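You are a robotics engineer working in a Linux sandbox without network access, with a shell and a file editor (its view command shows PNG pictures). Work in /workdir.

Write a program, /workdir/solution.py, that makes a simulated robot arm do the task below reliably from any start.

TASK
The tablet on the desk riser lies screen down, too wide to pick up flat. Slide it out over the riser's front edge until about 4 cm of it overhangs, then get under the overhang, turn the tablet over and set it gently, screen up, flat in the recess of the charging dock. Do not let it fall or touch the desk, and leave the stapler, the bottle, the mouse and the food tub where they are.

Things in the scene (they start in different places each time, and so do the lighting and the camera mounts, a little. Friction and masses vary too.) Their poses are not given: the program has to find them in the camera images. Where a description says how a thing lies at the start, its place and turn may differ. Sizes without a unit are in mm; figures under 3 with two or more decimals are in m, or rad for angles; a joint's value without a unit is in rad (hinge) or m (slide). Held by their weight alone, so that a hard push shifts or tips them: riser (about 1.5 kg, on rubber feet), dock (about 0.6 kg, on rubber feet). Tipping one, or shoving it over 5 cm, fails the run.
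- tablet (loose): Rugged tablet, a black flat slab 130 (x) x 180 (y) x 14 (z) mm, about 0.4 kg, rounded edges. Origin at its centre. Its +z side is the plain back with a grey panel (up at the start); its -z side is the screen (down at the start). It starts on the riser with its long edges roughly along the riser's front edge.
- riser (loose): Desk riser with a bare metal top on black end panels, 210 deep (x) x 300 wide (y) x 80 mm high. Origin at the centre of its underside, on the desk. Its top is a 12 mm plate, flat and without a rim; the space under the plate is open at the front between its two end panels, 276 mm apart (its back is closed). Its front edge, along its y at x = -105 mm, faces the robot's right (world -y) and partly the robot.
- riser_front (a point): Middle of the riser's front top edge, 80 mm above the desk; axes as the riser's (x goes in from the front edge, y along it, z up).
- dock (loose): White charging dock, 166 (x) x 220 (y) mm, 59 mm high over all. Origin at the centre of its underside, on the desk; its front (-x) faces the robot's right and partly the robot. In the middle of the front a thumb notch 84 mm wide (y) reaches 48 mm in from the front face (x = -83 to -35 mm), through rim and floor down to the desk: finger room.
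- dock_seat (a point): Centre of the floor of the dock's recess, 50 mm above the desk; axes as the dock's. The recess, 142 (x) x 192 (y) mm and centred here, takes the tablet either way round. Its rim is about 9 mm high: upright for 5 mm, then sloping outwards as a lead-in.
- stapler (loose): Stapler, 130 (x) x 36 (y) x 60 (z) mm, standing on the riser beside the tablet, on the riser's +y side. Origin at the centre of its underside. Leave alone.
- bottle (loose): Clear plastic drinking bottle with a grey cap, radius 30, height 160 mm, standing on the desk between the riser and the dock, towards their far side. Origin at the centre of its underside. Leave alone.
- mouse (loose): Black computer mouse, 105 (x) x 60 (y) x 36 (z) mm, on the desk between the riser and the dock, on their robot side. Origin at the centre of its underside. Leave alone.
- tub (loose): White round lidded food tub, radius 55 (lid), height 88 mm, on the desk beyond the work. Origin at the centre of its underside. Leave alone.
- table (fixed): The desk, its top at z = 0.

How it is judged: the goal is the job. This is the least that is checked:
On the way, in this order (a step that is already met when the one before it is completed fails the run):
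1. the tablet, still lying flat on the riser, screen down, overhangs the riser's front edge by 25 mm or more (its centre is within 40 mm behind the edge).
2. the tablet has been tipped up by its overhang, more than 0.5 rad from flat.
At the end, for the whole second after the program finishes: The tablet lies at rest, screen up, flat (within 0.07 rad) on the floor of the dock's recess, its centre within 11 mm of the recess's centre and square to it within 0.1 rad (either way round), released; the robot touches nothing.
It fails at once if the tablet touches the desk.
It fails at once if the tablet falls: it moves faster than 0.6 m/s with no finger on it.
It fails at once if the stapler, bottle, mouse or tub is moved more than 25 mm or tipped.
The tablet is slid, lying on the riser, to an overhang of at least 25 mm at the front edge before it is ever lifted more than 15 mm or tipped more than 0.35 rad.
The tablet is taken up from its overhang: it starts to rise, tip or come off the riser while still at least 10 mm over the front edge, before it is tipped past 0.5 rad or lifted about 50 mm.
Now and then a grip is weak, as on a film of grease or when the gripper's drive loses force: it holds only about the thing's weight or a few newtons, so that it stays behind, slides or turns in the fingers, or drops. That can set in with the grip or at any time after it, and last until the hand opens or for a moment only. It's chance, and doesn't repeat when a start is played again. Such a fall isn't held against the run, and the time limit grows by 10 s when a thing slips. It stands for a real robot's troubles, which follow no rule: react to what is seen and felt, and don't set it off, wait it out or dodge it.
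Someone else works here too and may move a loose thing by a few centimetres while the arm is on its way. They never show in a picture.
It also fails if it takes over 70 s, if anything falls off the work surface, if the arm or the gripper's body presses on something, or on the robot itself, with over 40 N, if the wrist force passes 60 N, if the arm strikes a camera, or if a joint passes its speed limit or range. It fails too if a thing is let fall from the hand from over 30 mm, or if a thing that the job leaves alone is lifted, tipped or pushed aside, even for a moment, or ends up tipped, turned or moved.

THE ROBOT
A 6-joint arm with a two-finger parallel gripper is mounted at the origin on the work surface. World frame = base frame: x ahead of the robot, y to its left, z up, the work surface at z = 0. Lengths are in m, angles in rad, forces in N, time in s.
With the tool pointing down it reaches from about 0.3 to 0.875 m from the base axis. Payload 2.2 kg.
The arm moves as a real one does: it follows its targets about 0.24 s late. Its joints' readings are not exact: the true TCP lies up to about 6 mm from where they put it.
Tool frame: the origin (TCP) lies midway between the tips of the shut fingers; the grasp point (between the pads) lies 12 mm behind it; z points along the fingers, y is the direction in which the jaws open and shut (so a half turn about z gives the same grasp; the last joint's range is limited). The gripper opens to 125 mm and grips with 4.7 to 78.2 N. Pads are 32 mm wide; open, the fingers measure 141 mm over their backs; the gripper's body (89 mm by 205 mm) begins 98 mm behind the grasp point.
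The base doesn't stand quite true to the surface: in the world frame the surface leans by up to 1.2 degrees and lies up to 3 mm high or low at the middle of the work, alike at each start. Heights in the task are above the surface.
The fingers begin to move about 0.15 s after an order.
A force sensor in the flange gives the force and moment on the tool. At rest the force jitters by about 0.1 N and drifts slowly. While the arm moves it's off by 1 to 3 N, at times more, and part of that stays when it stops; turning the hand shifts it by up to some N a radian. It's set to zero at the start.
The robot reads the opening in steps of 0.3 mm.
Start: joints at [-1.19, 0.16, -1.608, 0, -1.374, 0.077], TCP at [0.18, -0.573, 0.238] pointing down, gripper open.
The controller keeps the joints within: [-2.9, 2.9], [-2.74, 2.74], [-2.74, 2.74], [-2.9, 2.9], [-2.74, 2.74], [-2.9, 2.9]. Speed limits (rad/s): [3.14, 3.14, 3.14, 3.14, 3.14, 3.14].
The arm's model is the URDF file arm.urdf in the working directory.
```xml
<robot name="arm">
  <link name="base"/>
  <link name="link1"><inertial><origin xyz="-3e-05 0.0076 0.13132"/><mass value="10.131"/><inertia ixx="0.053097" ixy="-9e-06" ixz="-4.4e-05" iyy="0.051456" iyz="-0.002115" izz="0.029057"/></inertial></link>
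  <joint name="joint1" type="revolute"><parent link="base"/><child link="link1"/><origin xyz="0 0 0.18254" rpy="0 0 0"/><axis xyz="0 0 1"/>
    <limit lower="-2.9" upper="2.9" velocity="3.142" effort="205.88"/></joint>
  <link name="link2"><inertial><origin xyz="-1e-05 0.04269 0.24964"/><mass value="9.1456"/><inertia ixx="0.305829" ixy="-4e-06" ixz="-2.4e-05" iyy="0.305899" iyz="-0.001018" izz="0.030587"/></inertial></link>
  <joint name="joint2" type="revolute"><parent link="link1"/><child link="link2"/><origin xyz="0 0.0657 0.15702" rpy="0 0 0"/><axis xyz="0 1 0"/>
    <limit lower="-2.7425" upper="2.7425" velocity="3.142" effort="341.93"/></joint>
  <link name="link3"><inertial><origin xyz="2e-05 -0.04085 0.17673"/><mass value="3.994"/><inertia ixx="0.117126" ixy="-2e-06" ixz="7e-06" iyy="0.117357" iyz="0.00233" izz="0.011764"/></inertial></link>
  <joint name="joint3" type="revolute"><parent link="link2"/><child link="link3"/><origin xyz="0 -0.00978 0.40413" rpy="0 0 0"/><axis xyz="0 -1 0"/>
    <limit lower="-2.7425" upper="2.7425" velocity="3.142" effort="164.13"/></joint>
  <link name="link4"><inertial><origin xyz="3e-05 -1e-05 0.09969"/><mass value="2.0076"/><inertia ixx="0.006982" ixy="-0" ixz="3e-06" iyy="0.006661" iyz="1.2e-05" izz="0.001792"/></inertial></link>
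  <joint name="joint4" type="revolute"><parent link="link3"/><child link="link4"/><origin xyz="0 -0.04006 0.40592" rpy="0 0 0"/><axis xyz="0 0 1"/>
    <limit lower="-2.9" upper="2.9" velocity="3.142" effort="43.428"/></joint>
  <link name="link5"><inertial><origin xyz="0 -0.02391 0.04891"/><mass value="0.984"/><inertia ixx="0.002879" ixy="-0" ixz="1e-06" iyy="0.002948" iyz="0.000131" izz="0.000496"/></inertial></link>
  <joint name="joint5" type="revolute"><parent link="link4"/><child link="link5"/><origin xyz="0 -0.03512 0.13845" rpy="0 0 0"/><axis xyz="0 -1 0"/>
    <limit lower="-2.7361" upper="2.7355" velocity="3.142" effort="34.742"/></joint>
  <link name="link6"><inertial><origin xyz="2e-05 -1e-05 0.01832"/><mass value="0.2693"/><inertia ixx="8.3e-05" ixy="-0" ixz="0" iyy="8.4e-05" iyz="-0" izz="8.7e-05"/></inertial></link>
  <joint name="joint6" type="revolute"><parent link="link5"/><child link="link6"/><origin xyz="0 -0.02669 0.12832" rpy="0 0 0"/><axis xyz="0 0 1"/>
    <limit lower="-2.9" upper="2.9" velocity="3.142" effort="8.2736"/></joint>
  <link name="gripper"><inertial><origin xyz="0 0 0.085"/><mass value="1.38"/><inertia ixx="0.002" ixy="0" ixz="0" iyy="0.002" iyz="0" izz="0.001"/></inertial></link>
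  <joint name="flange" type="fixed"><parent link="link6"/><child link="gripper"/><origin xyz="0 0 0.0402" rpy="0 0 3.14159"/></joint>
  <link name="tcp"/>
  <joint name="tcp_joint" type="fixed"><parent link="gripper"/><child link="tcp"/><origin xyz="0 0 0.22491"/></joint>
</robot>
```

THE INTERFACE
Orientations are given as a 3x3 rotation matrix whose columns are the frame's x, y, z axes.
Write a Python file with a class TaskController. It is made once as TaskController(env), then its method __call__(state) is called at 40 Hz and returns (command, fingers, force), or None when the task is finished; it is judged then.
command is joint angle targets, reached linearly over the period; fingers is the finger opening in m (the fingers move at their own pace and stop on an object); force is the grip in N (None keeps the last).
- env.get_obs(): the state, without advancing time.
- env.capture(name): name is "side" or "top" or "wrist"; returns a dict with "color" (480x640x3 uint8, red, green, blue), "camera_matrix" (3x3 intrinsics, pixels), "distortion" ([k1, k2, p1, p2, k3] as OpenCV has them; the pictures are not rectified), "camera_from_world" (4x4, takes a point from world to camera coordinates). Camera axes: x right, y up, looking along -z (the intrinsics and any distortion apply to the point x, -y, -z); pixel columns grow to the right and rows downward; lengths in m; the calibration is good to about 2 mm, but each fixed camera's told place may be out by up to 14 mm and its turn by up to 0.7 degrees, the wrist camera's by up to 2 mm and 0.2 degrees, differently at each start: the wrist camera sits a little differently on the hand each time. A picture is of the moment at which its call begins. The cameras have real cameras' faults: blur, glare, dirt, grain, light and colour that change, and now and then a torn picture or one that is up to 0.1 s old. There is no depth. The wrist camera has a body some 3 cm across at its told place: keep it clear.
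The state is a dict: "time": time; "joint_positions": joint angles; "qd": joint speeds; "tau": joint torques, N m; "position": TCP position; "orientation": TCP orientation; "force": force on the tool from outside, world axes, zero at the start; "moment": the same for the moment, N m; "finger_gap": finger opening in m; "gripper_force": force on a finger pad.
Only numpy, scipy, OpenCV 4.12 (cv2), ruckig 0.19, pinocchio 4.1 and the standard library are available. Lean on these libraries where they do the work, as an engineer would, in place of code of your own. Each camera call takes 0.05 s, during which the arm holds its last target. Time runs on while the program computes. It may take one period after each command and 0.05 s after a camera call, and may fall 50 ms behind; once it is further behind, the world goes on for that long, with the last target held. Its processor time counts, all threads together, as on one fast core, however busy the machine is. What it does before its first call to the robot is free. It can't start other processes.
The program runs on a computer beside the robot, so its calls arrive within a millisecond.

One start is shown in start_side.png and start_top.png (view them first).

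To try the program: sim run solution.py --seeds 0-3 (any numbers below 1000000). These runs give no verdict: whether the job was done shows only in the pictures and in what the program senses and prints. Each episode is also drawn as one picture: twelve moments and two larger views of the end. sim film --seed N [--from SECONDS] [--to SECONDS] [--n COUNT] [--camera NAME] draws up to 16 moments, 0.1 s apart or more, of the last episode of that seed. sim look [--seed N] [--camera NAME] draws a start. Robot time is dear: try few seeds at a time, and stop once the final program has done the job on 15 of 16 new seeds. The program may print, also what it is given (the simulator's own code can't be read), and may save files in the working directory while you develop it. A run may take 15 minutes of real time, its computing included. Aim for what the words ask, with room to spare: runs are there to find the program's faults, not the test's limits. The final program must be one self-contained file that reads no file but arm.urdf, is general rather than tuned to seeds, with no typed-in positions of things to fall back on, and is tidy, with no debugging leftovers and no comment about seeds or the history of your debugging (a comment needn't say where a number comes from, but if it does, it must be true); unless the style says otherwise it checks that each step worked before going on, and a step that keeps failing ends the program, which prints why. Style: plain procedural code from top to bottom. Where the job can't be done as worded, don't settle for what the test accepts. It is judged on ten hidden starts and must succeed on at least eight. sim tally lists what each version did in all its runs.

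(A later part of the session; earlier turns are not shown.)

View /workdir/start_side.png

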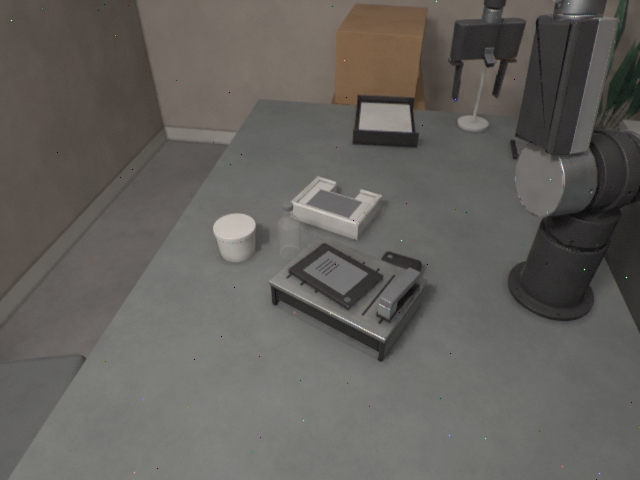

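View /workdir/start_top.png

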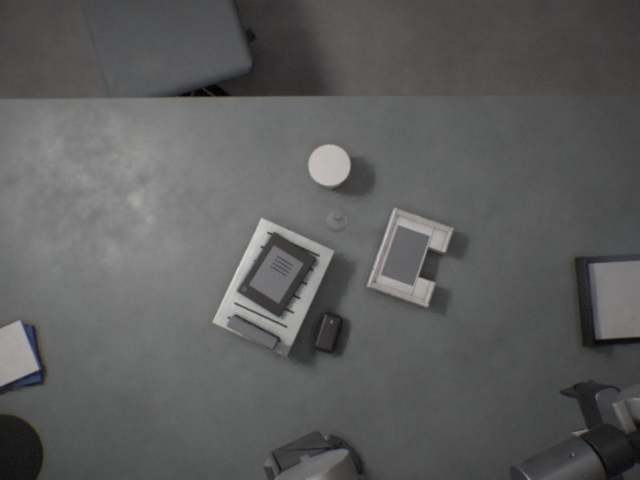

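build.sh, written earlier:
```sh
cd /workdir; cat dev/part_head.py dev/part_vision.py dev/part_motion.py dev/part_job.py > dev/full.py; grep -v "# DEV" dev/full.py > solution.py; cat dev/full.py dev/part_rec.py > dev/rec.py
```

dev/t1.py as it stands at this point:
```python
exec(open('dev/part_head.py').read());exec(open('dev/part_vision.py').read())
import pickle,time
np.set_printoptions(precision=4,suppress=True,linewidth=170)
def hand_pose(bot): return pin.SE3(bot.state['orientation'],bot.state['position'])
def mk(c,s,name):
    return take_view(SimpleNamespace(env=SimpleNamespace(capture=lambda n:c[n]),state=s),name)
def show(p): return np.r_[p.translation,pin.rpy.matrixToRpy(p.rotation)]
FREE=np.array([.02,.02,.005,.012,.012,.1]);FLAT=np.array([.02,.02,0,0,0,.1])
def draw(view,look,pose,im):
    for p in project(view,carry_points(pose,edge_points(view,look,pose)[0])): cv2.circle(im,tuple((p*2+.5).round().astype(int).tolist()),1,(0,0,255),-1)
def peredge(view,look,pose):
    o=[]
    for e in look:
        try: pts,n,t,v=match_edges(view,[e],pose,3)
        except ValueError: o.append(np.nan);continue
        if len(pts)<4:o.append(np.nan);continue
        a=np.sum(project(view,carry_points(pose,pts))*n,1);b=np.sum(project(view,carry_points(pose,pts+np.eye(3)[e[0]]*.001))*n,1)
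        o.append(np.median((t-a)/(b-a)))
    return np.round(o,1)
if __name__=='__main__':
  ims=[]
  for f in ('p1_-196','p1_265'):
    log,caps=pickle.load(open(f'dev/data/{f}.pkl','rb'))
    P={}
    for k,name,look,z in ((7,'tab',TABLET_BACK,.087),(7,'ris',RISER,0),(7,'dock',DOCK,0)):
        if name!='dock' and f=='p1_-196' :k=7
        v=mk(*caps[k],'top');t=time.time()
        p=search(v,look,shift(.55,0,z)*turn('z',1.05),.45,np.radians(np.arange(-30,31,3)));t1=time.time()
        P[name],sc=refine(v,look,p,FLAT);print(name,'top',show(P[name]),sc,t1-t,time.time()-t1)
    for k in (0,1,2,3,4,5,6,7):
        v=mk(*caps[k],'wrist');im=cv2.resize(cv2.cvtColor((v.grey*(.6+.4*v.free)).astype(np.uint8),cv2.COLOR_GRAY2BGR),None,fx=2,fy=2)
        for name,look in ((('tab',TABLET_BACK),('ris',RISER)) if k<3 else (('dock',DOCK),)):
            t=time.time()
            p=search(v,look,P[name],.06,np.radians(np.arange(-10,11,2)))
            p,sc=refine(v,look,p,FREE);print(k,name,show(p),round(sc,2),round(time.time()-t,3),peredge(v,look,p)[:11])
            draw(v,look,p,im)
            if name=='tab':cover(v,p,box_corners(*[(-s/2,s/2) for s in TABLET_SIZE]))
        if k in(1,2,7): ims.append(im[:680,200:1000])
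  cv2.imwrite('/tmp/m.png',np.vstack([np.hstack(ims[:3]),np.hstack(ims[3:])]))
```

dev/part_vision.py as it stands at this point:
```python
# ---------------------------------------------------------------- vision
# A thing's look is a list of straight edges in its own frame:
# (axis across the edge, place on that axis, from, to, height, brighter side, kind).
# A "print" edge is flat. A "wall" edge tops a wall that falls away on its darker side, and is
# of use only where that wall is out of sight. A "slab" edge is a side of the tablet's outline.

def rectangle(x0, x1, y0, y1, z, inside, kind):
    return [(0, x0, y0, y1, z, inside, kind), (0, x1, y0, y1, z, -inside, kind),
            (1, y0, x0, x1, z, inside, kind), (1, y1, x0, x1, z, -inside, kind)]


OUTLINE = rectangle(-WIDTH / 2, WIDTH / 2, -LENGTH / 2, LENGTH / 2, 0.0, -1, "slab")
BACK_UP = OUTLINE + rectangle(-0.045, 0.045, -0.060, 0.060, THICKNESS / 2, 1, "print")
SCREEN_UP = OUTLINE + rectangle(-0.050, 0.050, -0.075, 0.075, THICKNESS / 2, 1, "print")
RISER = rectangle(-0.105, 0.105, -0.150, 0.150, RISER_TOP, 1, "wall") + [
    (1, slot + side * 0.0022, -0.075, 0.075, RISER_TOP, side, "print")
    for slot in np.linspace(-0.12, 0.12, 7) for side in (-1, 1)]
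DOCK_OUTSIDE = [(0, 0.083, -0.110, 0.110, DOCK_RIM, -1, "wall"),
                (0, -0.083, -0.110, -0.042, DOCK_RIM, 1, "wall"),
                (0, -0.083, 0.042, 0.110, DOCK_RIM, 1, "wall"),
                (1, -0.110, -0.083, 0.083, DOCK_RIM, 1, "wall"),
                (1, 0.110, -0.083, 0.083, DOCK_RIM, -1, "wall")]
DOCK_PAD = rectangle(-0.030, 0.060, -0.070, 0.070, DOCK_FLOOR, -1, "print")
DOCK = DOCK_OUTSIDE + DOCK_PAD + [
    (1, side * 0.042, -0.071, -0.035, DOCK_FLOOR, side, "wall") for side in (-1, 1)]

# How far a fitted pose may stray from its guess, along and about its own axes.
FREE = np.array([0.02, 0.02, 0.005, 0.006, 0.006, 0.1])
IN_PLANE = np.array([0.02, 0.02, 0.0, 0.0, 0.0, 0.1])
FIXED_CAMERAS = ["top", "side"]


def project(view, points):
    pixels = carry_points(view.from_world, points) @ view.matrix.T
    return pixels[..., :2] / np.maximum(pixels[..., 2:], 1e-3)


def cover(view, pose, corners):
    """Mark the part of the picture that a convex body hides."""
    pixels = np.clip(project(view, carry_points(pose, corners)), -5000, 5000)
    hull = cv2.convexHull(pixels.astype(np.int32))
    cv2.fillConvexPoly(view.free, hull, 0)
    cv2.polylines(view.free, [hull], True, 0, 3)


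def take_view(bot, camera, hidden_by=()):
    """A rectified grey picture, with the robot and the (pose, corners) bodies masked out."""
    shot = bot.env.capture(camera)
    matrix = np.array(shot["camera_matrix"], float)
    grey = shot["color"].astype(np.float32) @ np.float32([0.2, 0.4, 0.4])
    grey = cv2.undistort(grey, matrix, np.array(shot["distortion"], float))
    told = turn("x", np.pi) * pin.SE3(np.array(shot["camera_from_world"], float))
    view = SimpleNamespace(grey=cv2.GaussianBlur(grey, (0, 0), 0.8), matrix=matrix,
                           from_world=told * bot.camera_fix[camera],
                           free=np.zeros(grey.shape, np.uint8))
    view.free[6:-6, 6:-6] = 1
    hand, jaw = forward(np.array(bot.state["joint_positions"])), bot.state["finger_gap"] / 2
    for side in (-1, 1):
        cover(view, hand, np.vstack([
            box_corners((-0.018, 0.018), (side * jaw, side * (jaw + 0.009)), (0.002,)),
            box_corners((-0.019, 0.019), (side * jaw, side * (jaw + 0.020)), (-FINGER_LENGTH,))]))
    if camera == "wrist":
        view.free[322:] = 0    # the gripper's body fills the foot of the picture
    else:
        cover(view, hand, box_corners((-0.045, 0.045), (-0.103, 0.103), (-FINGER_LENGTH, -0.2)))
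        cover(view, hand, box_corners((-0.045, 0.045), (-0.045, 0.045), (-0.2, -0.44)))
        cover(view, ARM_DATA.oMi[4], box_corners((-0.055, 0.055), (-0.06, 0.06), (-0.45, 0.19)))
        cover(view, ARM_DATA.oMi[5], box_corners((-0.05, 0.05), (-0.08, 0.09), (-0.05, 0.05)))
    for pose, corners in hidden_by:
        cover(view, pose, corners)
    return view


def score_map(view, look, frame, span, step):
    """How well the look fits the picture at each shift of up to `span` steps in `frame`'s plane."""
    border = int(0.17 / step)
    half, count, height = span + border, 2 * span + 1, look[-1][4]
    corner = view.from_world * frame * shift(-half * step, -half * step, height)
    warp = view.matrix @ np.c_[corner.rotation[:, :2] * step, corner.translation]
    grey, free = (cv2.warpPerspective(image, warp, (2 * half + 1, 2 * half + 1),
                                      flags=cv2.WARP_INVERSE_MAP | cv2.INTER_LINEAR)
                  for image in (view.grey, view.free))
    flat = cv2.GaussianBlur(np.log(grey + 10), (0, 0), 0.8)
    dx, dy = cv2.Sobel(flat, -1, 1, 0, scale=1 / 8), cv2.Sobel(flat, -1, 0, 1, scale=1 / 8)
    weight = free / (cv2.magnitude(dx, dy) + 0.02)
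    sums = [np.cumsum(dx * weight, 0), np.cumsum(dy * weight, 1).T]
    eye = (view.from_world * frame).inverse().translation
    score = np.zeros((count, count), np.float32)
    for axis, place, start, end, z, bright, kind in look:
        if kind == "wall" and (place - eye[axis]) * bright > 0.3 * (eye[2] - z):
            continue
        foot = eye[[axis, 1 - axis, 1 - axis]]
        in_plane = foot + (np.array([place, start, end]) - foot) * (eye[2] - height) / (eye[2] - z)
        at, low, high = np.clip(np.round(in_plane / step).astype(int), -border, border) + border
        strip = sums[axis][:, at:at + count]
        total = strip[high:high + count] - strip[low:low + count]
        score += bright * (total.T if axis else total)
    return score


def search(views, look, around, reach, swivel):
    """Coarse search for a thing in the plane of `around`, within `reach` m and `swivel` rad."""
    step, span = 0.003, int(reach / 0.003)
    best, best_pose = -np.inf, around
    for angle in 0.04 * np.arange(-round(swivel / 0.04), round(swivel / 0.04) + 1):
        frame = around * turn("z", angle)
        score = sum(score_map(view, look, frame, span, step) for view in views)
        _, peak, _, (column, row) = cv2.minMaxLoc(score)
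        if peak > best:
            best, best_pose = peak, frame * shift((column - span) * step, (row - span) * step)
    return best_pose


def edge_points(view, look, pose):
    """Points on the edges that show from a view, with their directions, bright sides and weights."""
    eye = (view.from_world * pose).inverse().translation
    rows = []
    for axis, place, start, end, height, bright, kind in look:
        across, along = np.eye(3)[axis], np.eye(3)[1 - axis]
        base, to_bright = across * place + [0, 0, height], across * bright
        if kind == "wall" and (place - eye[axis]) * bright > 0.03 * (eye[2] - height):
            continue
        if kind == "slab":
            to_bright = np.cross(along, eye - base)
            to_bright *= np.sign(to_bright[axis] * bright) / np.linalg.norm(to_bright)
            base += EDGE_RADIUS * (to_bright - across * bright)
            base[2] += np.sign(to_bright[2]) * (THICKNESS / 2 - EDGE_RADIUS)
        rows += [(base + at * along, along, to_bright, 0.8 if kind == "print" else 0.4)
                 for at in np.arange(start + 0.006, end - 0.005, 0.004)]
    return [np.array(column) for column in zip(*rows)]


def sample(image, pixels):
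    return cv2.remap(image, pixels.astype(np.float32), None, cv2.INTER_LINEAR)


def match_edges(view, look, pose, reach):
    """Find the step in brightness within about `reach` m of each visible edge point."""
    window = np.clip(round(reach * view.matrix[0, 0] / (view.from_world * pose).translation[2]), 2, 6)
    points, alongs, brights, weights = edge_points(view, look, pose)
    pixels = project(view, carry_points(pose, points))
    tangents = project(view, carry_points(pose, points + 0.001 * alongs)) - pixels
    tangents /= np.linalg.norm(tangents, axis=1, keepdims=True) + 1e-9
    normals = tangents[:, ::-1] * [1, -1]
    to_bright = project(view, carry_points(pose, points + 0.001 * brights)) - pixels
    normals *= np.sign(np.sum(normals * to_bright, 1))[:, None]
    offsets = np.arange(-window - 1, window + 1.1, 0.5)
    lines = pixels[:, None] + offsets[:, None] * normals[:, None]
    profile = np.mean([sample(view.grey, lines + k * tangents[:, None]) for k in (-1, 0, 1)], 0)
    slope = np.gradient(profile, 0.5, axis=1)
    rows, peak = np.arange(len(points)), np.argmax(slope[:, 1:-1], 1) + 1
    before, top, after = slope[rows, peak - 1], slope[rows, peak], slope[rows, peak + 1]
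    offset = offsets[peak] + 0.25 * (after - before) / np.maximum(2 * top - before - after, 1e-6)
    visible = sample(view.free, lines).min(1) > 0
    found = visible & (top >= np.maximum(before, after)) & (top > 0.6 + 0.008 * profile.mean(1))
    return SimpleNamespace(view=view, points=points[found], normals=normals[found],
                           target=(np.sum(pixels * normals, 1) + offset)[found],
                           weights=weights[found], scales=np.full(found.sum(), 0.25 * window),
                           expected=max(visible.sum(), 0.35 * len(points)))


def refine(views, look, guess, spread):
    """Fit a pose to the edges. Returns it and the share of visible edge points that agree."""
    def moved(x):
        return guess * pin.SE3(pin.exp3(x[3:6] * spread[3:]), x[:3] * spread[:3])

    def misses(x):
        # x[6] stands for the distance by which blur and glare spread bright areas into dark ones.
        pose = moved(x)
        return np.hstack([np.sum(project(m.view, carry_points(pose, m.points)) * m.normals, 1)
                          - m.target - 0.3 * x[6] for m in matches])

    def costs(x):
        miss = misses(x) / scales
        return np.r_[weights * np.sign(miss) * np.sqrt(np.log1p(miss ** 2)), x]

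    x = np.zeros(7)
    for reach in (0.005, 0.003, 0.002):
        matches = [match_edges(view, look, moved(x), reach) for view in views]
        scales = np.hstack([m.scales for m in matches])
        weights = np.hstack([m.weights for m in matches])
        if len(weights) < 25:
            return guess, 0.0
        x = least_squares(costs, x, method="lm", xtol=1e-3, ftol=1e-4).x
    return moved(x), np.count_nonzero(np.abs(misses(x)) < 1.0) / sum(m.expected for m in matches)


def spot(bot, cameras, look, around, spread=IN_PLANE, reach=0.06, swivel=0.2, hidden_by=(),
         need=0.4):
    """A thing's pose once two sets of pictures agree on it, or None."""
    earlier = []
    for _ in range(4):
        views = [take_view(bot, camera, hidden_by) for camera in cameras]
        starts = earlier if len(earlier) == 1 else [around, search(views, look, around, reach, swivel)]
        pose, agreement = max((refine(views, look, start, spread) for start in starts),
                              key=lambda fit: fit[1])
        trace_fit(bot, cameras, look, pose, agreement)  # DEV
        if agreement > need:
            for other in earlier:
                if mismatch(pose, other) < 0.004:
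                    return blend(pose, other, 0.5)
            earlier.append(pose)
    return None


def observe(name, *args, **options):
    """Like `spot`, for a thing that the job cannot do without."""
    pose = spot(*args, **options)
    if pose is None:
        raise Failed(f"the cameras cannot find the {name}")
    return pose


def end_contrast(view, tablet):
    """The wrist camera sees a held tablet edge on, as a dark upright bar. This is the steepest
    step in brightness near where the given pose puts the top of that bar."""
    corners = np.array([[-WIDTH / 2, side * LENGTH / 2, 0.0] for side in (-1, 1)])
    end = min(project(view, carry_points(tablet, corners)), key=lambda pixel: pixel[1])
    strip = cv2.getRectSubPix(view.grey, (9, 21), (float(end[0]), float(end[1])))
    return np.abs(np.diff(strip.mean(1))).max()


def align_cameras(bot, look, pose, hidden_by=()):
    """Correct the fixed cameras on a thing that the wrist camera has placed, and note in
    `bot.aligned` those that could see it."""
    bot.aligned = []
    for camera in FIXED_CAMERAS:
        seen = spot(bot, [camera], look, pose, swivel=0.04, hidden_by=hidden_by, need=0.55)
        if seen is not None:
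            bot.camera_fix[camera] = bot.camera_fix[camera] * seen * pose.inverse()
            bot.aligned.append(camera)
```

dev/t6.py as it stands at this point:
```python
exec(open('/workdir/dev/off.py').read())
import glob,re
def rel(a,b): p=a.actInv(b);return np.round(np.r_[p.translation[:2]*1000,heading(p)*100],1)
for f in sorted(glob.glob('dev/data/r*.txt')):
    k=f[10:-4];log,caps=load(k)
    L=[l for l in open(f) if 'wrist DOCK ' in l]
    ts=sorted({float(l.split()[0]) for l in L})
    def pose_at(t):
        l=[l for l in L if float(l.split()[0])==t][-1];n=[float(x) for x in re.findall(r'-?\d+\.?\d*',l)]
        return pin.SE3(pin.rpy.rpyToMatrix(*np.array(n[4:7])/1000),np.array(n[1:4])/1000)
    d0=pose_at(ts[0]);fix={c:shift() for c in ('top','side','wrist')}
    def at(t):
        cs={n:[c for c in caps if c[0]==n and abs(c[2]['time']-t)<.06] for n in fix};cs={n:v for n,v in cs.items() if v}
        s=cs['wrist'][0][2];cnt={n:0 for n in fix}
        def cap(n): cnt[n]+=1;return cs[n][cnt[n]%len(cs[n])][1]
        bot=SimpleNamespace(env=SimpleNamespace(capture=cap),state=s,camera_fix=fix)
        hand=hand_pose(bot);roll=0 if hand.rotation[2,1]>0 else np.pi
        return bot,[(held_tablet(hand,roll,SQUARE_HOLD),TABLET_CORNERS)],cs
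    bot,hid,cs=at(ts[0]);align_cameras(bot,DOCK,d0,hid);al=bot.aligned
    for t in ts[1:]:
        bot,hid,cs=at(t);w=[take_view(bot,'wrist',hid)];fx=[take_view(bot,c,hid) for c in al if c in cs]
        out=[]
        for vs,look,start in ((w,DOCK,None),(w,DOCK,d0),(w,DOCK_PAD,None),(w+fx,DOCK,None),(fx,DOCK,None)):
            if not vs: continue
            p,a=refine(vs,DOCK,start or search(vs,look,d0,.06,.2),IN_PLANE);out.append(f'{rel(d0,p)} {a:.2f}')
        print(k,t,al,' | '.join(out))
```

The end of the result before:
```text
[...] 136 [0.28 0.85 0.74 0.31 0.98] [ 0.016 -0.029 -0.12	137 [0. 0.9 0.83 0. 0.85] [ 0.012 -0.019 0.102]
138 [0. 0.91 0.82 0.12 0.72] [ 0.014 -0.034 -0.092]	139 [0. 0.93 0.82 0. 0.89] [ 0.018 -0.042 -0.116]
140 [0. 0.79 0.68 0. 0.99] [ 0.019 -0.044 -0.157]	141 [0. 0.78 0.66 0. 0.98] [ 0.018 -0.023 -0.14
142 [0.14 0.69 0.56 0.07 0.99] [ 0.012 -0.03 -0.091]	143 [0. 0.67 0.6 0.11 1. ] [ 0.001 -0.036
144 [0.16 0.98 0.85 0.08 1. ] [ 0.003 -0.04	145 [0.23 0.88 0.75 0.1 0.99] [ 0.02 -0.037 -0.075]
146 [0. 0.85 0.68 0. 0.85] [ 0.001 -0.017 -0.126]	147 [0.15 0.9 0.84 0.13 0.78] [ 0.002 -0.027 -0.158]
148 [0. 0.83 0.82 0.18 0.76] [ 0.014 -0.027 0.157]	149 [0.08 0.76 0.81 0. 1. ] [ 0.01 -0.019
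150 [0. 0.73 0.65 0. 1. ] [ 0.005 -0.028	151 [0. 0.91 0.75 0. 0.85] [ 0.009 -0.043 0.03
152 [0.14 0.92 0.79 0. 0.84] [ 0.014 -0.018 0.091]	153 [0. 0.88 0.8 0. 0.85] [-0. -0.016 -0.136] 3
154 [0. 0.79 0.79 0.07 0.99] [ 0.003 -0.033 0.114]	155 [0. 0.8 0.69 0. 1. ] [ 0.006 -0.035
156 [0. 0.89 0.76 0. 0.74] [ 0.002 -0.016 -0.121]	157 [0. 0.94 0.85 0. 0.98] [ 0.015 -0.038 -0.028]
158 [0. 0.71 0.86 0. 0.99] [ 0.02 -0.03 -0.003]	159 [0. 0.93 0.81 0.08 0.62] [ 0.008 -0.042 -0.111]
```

```bash
cd /workdir; sim run solution.py --seeds 306,400-407 | grep -v drawn
```

```text
seed 306: ran (44.68 s, 0.13 s of it while the program computed)
  peaks (forces smoothed over 0.04 s; joint_speed as a share of its limit): {'wrist_N': 5.53, 'joint_speed': 0.6}; upsets: ['dock was moved 31 mm at 27.4 s']
  printed:
    The tablet lies screen up in the dock.
seed 400: ran (43.58 s, 0.25 s of it while the program computed)
  peaks (forces smoothed over 0.04 s; joint_speed as a share of its limit): {'wrist_N': 5.62, 'joint_speed': 0.62}
  printed:
    The tablet lies screen up in the dock.
seed 401: ran (45.57 s, 0.17 s of it while the program computed)
  peaks (forces smoothed over 0.04 s; joint_speed as a share of its limit): {'wrist_N': 6.12, 'joint_speed': 0.6}; upsets: ['dock was moved 19 mm at 28.2 s']
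  printed:
    The tablet lies screen up in the dock.
seed 402: ran (43.3 s, 0.23 s of it while the program computed)
  peaks (forces smoothed over 0.04 s; joint_speed as a share of its limit): {'wrist_N': 6.39, 'joint_speed': 0.6}; upsets: ['dock was moved 20 mm at 27.2 s']
  printed:
    The tablet lies screen up in the dock.
seed 403: ran (43.78 s, 0.26 s of it while the program computed)
  peaks (forces smoothed over 0.04 s; joint_speed as a share of its limit): {'wrist_N': 5.66, 'joint_speed': 0.61}; upsets: ['dock was moved 28 mm at 27.6 s']
  printed:
    The tablet lies screen up in the dock.
seed 404: ran (56.98 s, 0.18 s of it while the program computed)
  peaks (forces smoothed over 0.04 s; joint_speed as a share of its limit): {'wrist_N': 6.32, 'joint_speed': 0.61}; upsets: ['dock was moved 27 mm at 27.8 s']
  printed:
    The tablet's edge missed the floor of the recess; looking again.
    The tablet rides on the dock's rim; pushing it in.
    The tablet lies screen up in the dock.
seed 405: ran (43.55 s, 0.23 s of it while the program computed)
  peaks (forces smoothed over 0.04 s; joint_speed as a share of its limit): {'wrist_N': 5.34, 'joint_speed': 0.61}
  printed:
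    The tablet lies screen up in the dock.
seed 406: ran (44.68 s, 0.33 s of it while the program computed)
  peaks (forces smoothed over 0.04 s; joint_speed as a share of its limit): {'wrist_N': 5.65, 'joint_speed': 0.6}
  printed:
    The tablet lies screen up in the dock.
seed 407: ran (44.36 s, 0.23 s of it while the program computed)
  peaks (forces smoothed over 0.04 s; joint_speed as a share of its limit): {'wrist_N': 5.24, 'joint_speed': 0.6}
  printed:
    The tablet lies screen up in the dock.
9 run
```

```bash
cd /workdir; cat > dev/ends.py <<'E'
import sys,glob,cv2,numpy as np,os
ims=[]
for s in sys.argv[1:]:
    f=max(glob.glob(f'pics/film_*_{s}.png'),key=os.path.getmtime);im=cv2.imread(f)
    w=cv2.resize(im[715:925,170:430],None,fx=1.8,fy=1.8,interpolation=cv2.INTER_CUBIC)
    t=cv2.resize(im[450:675,900:1200][40:200,40:260],(468,340),interpolation=cv2.INTER_CUBIC)
    im=np.vstack([w,t]);cv2.putText(im,s,(4,20),0,.7,(0,255,255),2);ims.append(im)
while len(ims)%4: ims.append(ims[0]*0)
cv2.imwrite('/tmp/e.png',np.vstack([np.hstack(ims[k:k+4]) for k in range(0,len(ims),4)]))
E
python3 dev/ends.py 400 401 402 403 404 405 406 407; sim run dev/rec.py --seeds 404 | tee /tmp/o.txt; k=$(grep -oP 'log \K\d+' /tmp/o.txt); awk '$1>24' dev/data/r$k.txt; python3 dev/show.py $k 24 50
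```

View /tmp/e.png

View /tmp/m.png

```text
seed 404: ran (66.82 s, 0.32 s of it while the program computed)
  peaks (forces smoothed over 0.04 s; joint_speed as a share of its limit): {'wrist_N': 11.77, 'joint_speed': 0.6}; upsets: ['dock was moved 27 mm at 27.8 s']
  printed:
       pitches [45. 45.] 3.141592653589793
       overhang 0.0364
       hold [ 0.0219 -0.0003 -0.002 ] 35.3 33.4
       hold [0.0137 0.0008 0.0071] 19.0 19.8
       pitches [45. 45.] 6.283185307179586
       hold [0.0141 0.0008 0.0085] 40.3 37.1
       landed [-0.0029 -0.0048  0.0073] 4.137374704787772
    The tablet's edge missed the floor of the recess; looking again.
       hold [0.0147 0.0015 0.0093] 38.2 36.0
       landed [-0.0027 -0.0046  0.0072] 4.930769563842458
       final [-0.0038  0.03    0.0699] 0.015
    The tablet rides on the dock's rim; pushing it in.
       final [-0.0025  0.0327  0.0584] 0.001
    The tablet rides on the dock's rim; pushing it in.
       final [-0.0033  0.004   0.0542] 0.003
    The tablet lies screen up in the dock.
    log 27951
seed 404 drawn, picture: /workdir/pics/film_56_404.png
1 run
26.9 wrist DOCK [ 519.7 -181.1   -2.1] [  -5.    6. 1027.] 0.73
26.9 wrist DOCK [ 519.5 -181.5   -1.4] [  -9.    8. 1024.] 0.74
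26.9 top DOCK [ 519.6 -181.3   -1.7] [  -7.    7. 1025.] 0.00
26.9 top DOCK [ 519.6 -181.3   -1.7] [  -7.    7. 1025.] 0.00
26.9 top DOCK [ 519.6 -181.3   -1.7] [  -7.    7. 1025.] 0.00
26.9 top DOCK [ 519.6 -181.3   -1.7] [  -7.    7. 1025.] 0.00
26.9 side DOCK [ 512.7 -197.    -1.6] [  -7.    7. 1020.] 0.97
26.9 side DOCK [ 512.7 -197.    -1.6] [  -7.    7. 1020.] 0.96
26.9 side SCREEN_UP [ 526.2 -156.5  184.9] [  -8.  786. 1023.] 0.97
26.9 side SCREEN_UP [ 526.3 -156.5  184.9] [ -10.  786. 1021.] 0.96
28.8 wrist+side DOCK [ 516.7 -186.7   -1.7] [  -7.    7. 1033.] 0.50
28.8 wrist+side DOCK [ 516.6 -186.7   -1.7] [  -7.    7. 1027.] 0.49
28.8 side SCREEN_UP [ 530.5 -165.2  125.2] [ -19.  792. 1007.] 0.87
28.8 side SCREEN_UP [ 530.5 -165.2  125.1] [ -20.  792. 1006.] 0.86
33.0 wrist+side DOCK [ 516.8 -186.5   -1.7] [  -7.    7. 1029.] 0.58
33.0 wrist+side DOCK [ 516.7 -186.7   -1.7] [  -7.    7. 1031.] 0.55
33.0 side SCREEN_UP [ 530.4 -166.   124.5] [ -18.  792. 1006.] 0.84
33.0 side SCREEN_UP [ 530.5 -166.1  124.5] [ -19.  792. 1005.] 0.84
46.0 wrist DOCK_OUTSIDE [ 541.6 -202.4   -9.7] [  -7.    5. 1026.] 0.68
46.0 wrist DOCK_OUTSIDE [ 542.  -202.3  -10.9] [  -7.    4. 1026.] 0.68
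46.0 wrist SCREEN_UP [ 513.7 -189.7   59.6] [  -3.    4. 1037.] 0.80
46.0 wrist SCREEN_UP [ 514.2 -189.2   59.2] [   2.    4. 1043.] 0.74
55.6 wrist DOCK_OUTSIDE [ 567.1 -222.2    0.3] [  -6.    4. 1018.] 0.61
55.6 wrist DOCK_OUTSIDE [ 567.1 -222.3    1.8] [  -7.    4. 1016.] 0.57
55.6 wrist SCREEN_UP [ 537.6 -206.9   59.1] [   0.    4. 1019.] 0.83
55.6 wrist SCREEN_UP [ 537.8 -206.7   59.4] [   3.    6. 1017.] 0.86
65.2 wrist DOCK_OUTSIDE [ 555.9 -214.4    0.3] [  -9.    3. 1017.] 0.84
65.2 wrist DOCK_OUTSIDE [ 555.9 -214.5    0.5] [ -12.    2. 1016.] 0.76
65.2 wrist SCREEN_UP [ 550.5 -214.6   53.7] [  -0.    7. 1020.] 0.81
65.2 wrist SCREEN_UP [ 550.2 -215.    55.5] [  -5.    8. 1018.] 0.82
```

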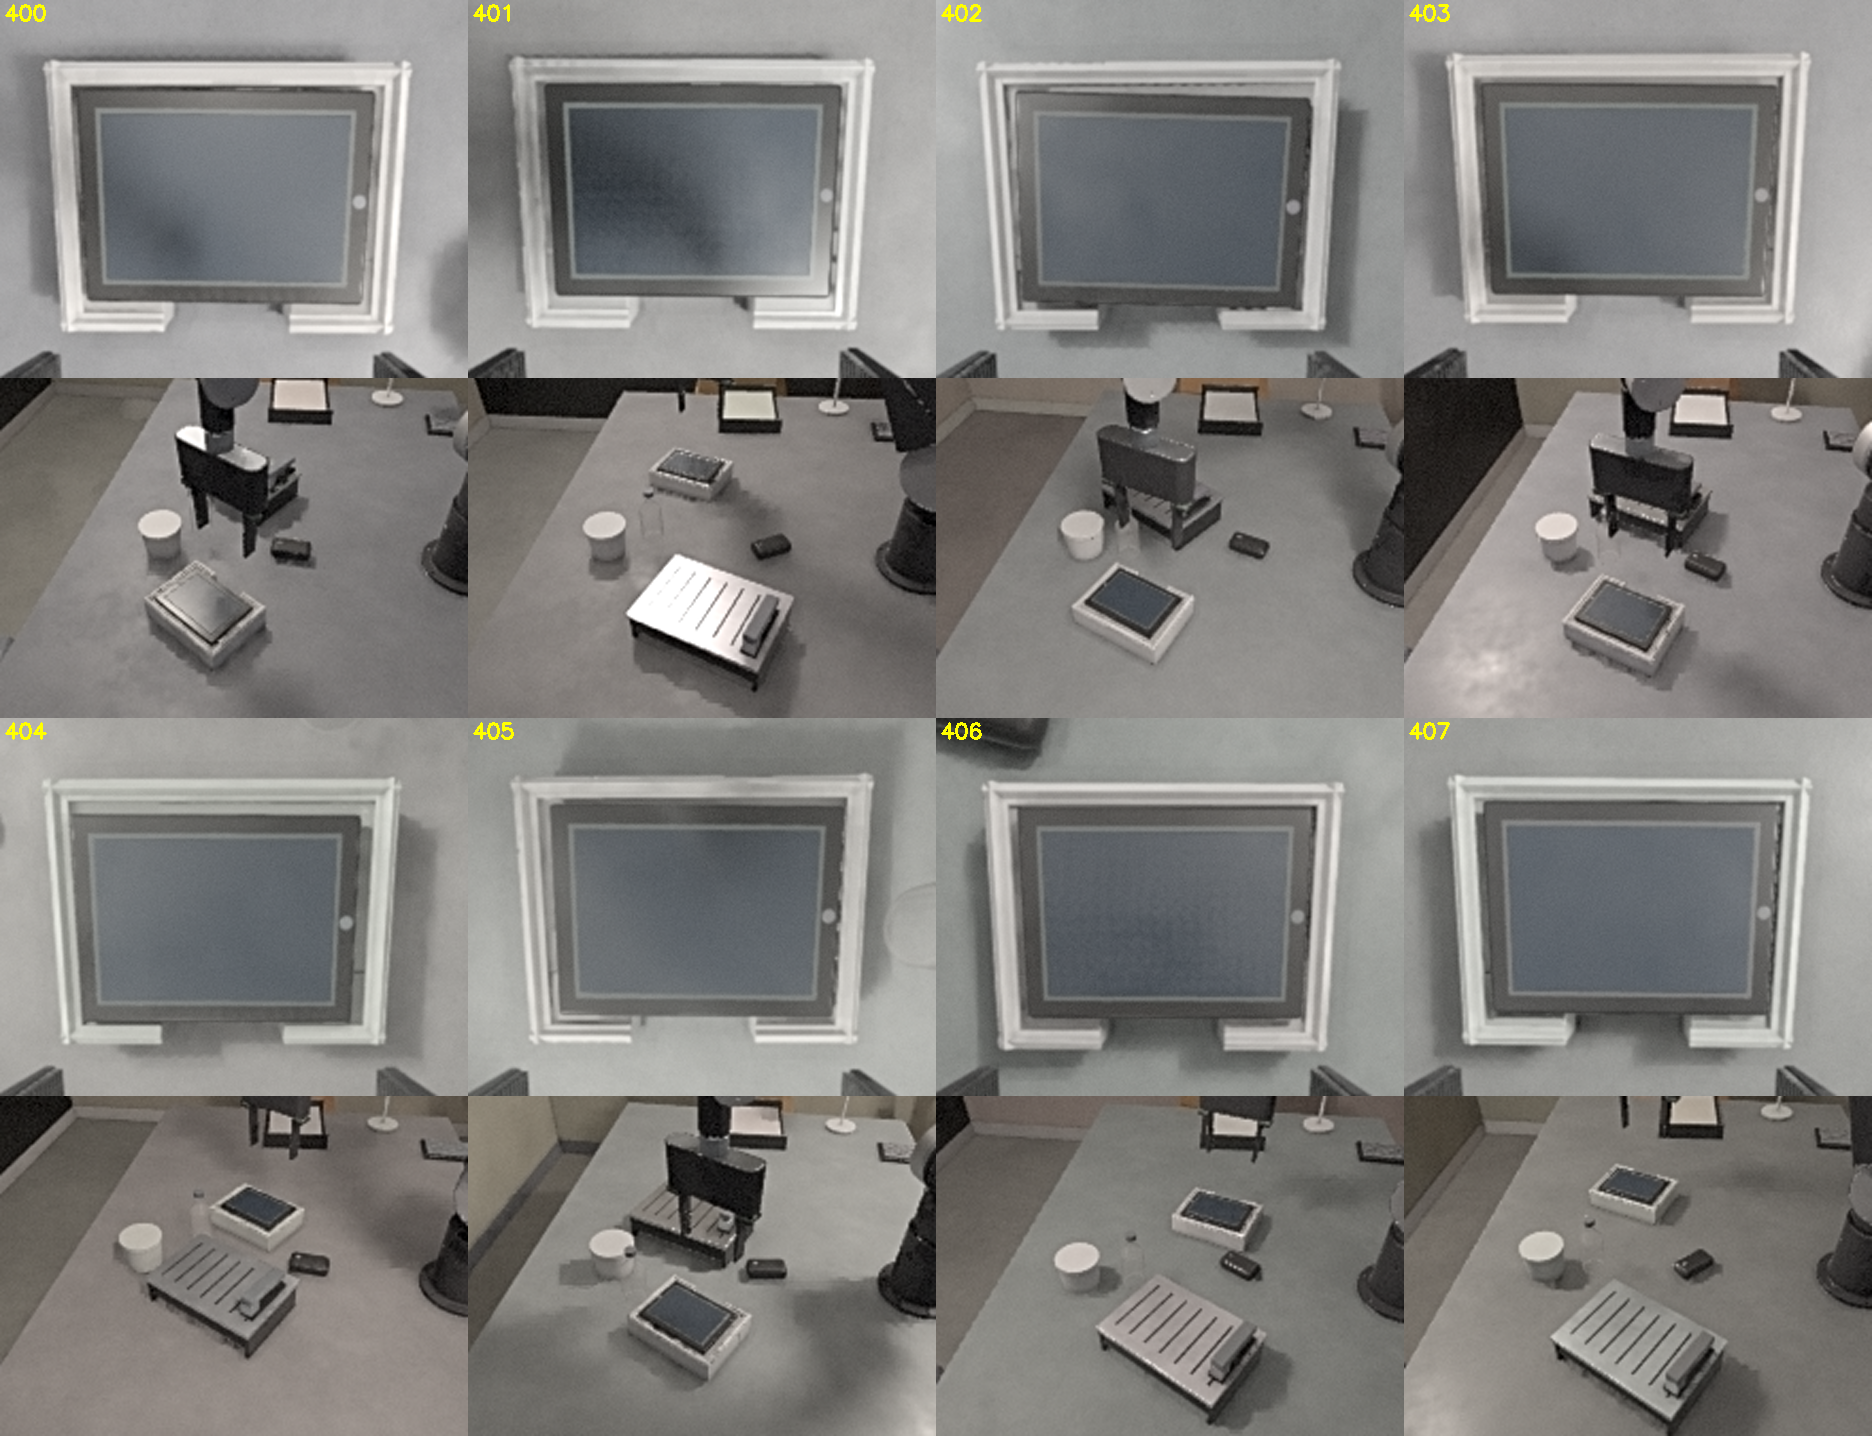

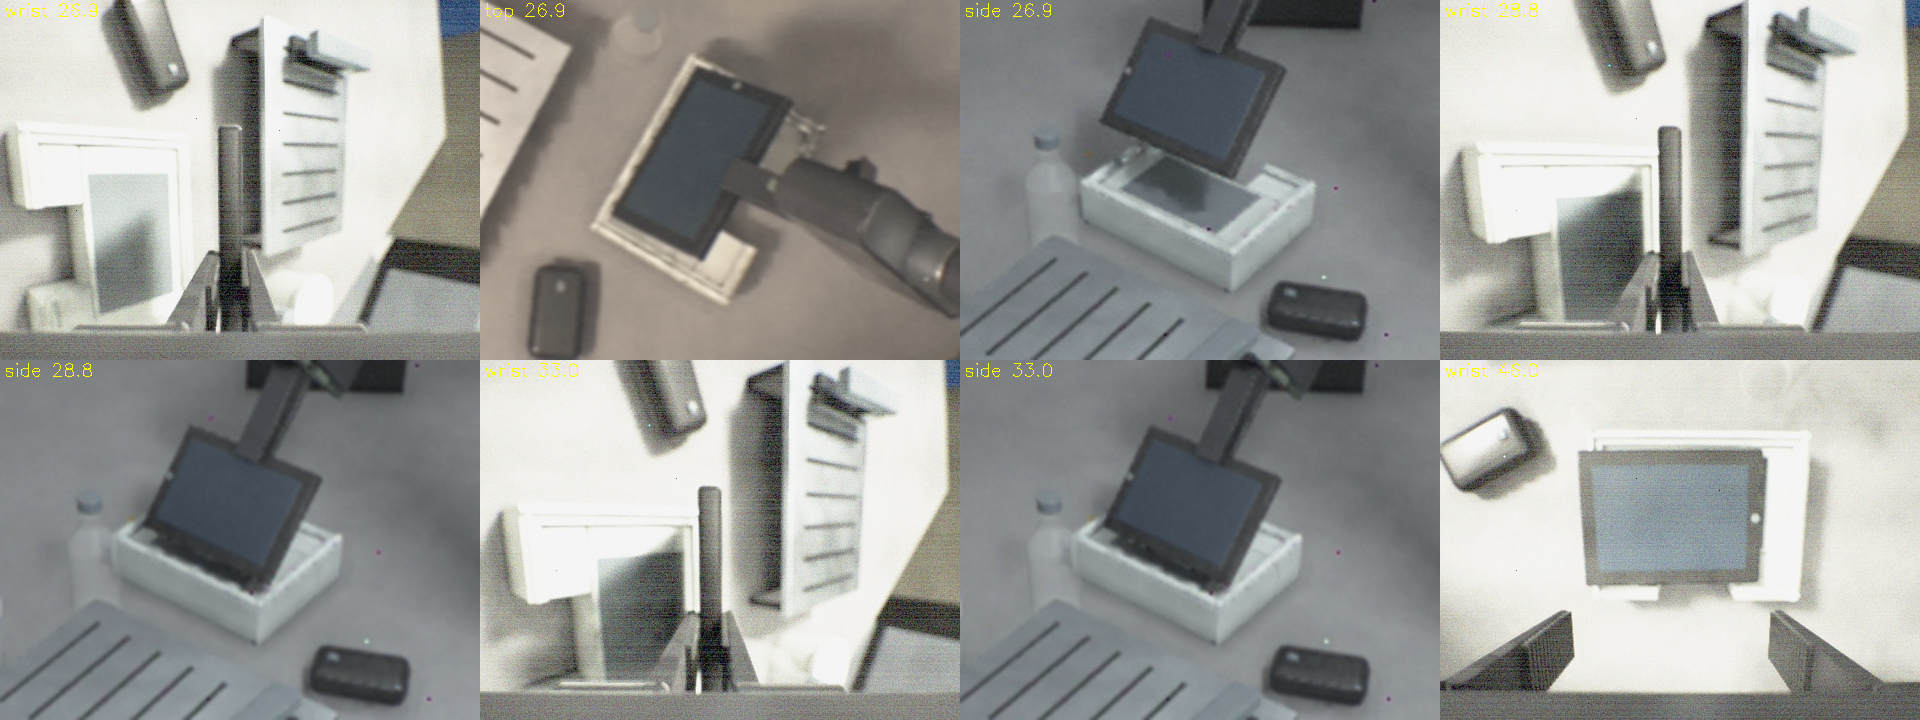

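```bash
cd /workdir; python3 - <<'E'
s=open('dev/part_vision.py').read()
a=s.index("DOCK_OUTSIDE = [");b=s.index("DOCK_PAD = ")
s=s[:a]+s[a:b].replace('"wall"','"block"')+s[b:]
s=s.replace('''# of use only where that wall is out of sight. A "slab" edge is a side of the tablet's outline.''','''# of use only where that wall is out of sight. A "block" edge is the same, but where its wall
# shows, the wall's foot on the desk takes its place. A "slab" edge is a side of the tablet.''')
s=s.replace('''        if kind == "wall" and (place - eye[axis]) * bright > 0.3 * (eye[2] - z):
            continue
''','''        wall_shows = (place - eye[axis]) * bright / (eye[2] - z)
        if kind == "wall" and wall_shows > 0.3:
            continue
        if kind == "block" and wall_shows > 0:
            z = 0.0
''')
s=s.replace('''        if kind == "wall" and (place - eye[axis]) * bright > 0.03 * (eye[2] - height):
            continue
''','''        wall_shows = (place - eye[axis]) * bright / (eye[2] - height)
        if kind == "wall" and wall_shows > 0.03:
            continue
        if kind == "block" and wall_shows > 0:
            base[2] = 0.0
''')
open('dev/part_vision.py','w').write(s)
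s=open('dev/t6.py').read()
s=s.replace("    bot,hid,cs=at(ts[0]);","    ts=sorted(set(ts)|{float(l.split()[0]) for l in open(f) if 'wrist+' in l and ' DOCK ' in l})\n    bot,hid,cs=at(ts[0]);d1=spot(bot,['wrist'],DOCK,at_height(d0,0),FREE,hidden_by=hid);print('HIGH',k,rel(d0,d1),round(d0.translation[2],4),round(d1.translation[2],4));d0=d1;")
s=s.replace("((w,DOCK,None),(w,DOCK,d0),(w,DOCK_PAD,None),(w+fx,DOCK,None),(fx,DOCK,None))","((w,DOCK,None),(w+fx,DOCK,d0),(w+fx,DOCK,None),(fx,DOCK,None))")
open('dev/t6.py','w').write(s)
E
sh dev/build.sh; python3 dev/t6.py; python3 dev/t3.py | awk 'NR>3' | grep -oP '^\d+ \[[^\]]*\]' | awk '{print $1,$(NF-1),$NF}' | paste - - - - - -
```

```text
HIGH 15451 [ 0.3 -0.2 -0.1] -0.0026 -0.0031
15451 29.0 ['top'] [-0.2  0.2  0.2] 0.94 | [-0.1  0.1  0.2] 0.88 | [-0.1  0.1  0.2] 0.88 | [-0.  -0.  -0.1] 0.87
HIGH 15519 [-1.1  0.1 -0.3] -0.0085 -0.0066
15519 48.7 ['top', 'side'] [-0.1  1.4  0.4] 0.71 | [-0.1  1.2  0.2] 0.60 | [-0.1  1.2  0.2] 0.60 | [-1.3 -0.5 -1.1] 0.73
HIGH 16226 [ 0.7 -0.  -0.3] -0.0025 -0.0037
16226 29.0 ['top', 'side'] [-0.3 -0.1  0. ] 0.95 | [ 0.1 -0.6  0.1] 0.71 | [ 0.1 -0.6  0.1] 0.71 | [-0.4 -0.3  0. ] 0.92
HIGH 24408 [-0.2 -0.1 -0. ] -0.0068 -0.0066
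24408 29.4 ['top', 'side'] [-16.1  14.9   0.1] 0.66 | [-4.4  4.1  0.3] 0.26 | [-16.1  14.8   0. ] 0.80 | [-16.8  14.9  -0.7] 0.89
24408 31.1 ['top', 'side'] [-16.6  14.4   0. ] 0.77 | [-4.   5.3  0.3] 0.16 | [-16.3  14.7  -0.2] 0.77 | [-15.8  14.1   0.3] 0.78
HIGH 25550 [ 0.8 -0.5 -0.3] -0.0022 -0.0036
25550 33.7 ['top', 'side'] [17.2 15.  -0.2] 0.66 | [-0.2 -2.4  0.4] 0.28 | [17.7 14.5 -0.2] 0.77 | [17.3 14.9 -0.4] 0.92
25550 35.2 ['top', 'side'] [16.9 15.1  0. ] 0.74 | [ 5.8 -2.2  0.1] 0.21 | [17.6 14.4  0.1] 0.80 | [20.2 14.9 -0.1] 0.77
HIGH 27951 [ 0.3 -0.2 -0.1] -0.0014 -0.0018
27951 28.8 ['top', 'side'] [44.8 40.3  5.4] 0.26 | [-6.2 -0.8  0.8] 0.45 | [ -6.  -28.    1.4] 0.72 | [ -5.9 -24.9   0.4] 0.96
27951 33.0 ['top', 'side'] [ -6.3 -28.1   0. ] 0.48 | [-6.  -0.6  0.9] 0.56 | [ -6.1 -27.2   1.1] 0.78 | [ -6.1 -25.    0.2] 0.97
HIGH 28191 [ 0.4 -0.3 -0.2] -0.001 -0.0017
28191 29.4 ['top'] [-27.9   1.   -9. ] 0.17 | [0.4 0.1 0. ] 0.76 | [-27.9   1.   -9. ] 0.17
HIGH 28340 [-0.2  0.   0.2] -0.008 -0.0077
28340 30.3 ['top', 'side'] [ 0.  -1.2  0.3] 0.77 | [ 0.2 -0.8  0.1] 0.81 | [ 0.2 -0.8  0.1] 0.81 | [-0.2 -0.2 -0.1] 0.86
HIGH 34456 [ 0.1 -0.1  0. ] -0.0032 -0.0034
34456 56.3 ['top', 'side'] [ 0.  -0.4 -0.4] 0.70 | [ 0.2 -0.2 -0.5] 0.73 | [ 0.2 -0.2 -0.5] 0.73 | [-1.4 -0.1  0.1] 0.79
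HIGH 34762 [ 0.5 -0.2 -0.1] -0.0025 -0.0033
34762 28.6 ['top', 'side'] [11.7 19.8 -0. ] 0.94 | [ 7.8  2.6 -7.6] 0.31 | [11.9 19.7 -0. ] 0.89 | [12.  19.9  0.9] 0.92
34762 30.1 ['top', 'side'] [11.2 19.8 -0. ] 0.94 | [11.7  2.4  0.4] 0.60 | [11.6 19.4  0. ] 0.77 | [11.5 19.9  0.9] 0.88
HIGH 4627 [ 0.3 -0.1 -0.1] -0.0038 -0.0041
4627 54.9 ['top'] [-0.1  0.2 -0.4] 0.91 | [-0.1  0.2 -0.4] 0.84 | [-0.1  0.2 -0.4] 0.84 | [ 0.4 -0.3 -0.2] 0.98
HIGH 6168 [ 0.9 -0.5 -0. ] -0.0009 -0.0031
6168 29.3 ['top'] [-0.4 -0.5  0.4] 0.82 | [-0.4 -0.5  0.4] 0.82 | [-0.4 -0.5  0.4] 0.82
HIGH 7830 [ 0.6 -0.2 -0.2] -0.001 -0.0019
7830 28.5 ['top', 'side'] [  4.2 -18.4  -0.1] 0.93 | [ 4.5 -1.8  0.1] 0.47 | [  4.5 -18.6  -0.1] 0.76 | [  5.  -17.7   0.8] 0.79
7830 30.1 ['top', 'side'] [  4.4 -18.8  -0. ] 0.89 | [4.7 5.2 0.1] 0.37 | [  4.7 -19.   -0. ] 0.73 | [  4.9 -20.1  -0.3] 0.72
HIGH 887 [0.8 0.6 0. ] -0.0029 -0.0056
887 29.2 ['top', 'side'] [-0.  -0.3  0.1] 0.73 | [ 0.1 -0.  -0.1] 0.70 | [ 0.1 -0.  -0.1] 0.69 | [-0.4 -0.4  0.1] 0.84
88 0. 0.78]	89 0. 0.66]	90 0.09 0.88]	91 0. 0.85]	92 0. 0.56]	93 0.15 0.92]
94 0. 0.75]	95 0. 0.76]	96 0.11 0.82]	97 0.19 0.86]	98 0. 0.62]	99 0.08 0.65]
100 0. 0.72]	101 1. ]	102 0. 0.66]	103 0.11 0.89]	104 0.11 0.87]	105 0. 0.88]
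106 0. 0.74]	107 0. 0.51]	108 0. 0.86]	109 0. 0.97]	110 0.14 0.89]	111 0.13 0.59]
112 0.8 ]	113 0.15 0.64]	114 0. 0.89]	115 0.9 ]	116 0. 0.99]	117 0. 0.68]
118 0. 0.83]	119 0.9 ]	120 0. 0.63]	121 0. 0.84]	122 0. 0.73]	123 0. 0.75]
124 0. 0.97]	125 0.05 0.84]	126 0. 0.64]	127 0. 0.66]	128 0.8 ]	129 0.12 0.73]
130 0. 0.74]	131 0. 0.81]	132 0.07 0.89]	133 0. 0.48]	134 0.15 0.85]	135 0. 0.63]
136 0.3 0.97]	137 0. 0.57]	138 0.13 0.64]	139 0. 0.76]	140 0. 0.85]	141 0. 0.88]
142 0.08 0.97]	143 0.11 0.86]	144 0.08 0.97]	145 0.1 0.89]	146 0. 0.78]	147 0.13 0.67]
148 0.17 0.66]	149 0.7 ]	150 0. 0.93]	151 0. 0.64]	152 0. 0.76]	153 0. 0.63]
154 0.08 0.68]	155 0. 0.81]	156 0. 0.74]	157 0. 0.88]	158 0. 0.88]	159 0.08 0.56]
```

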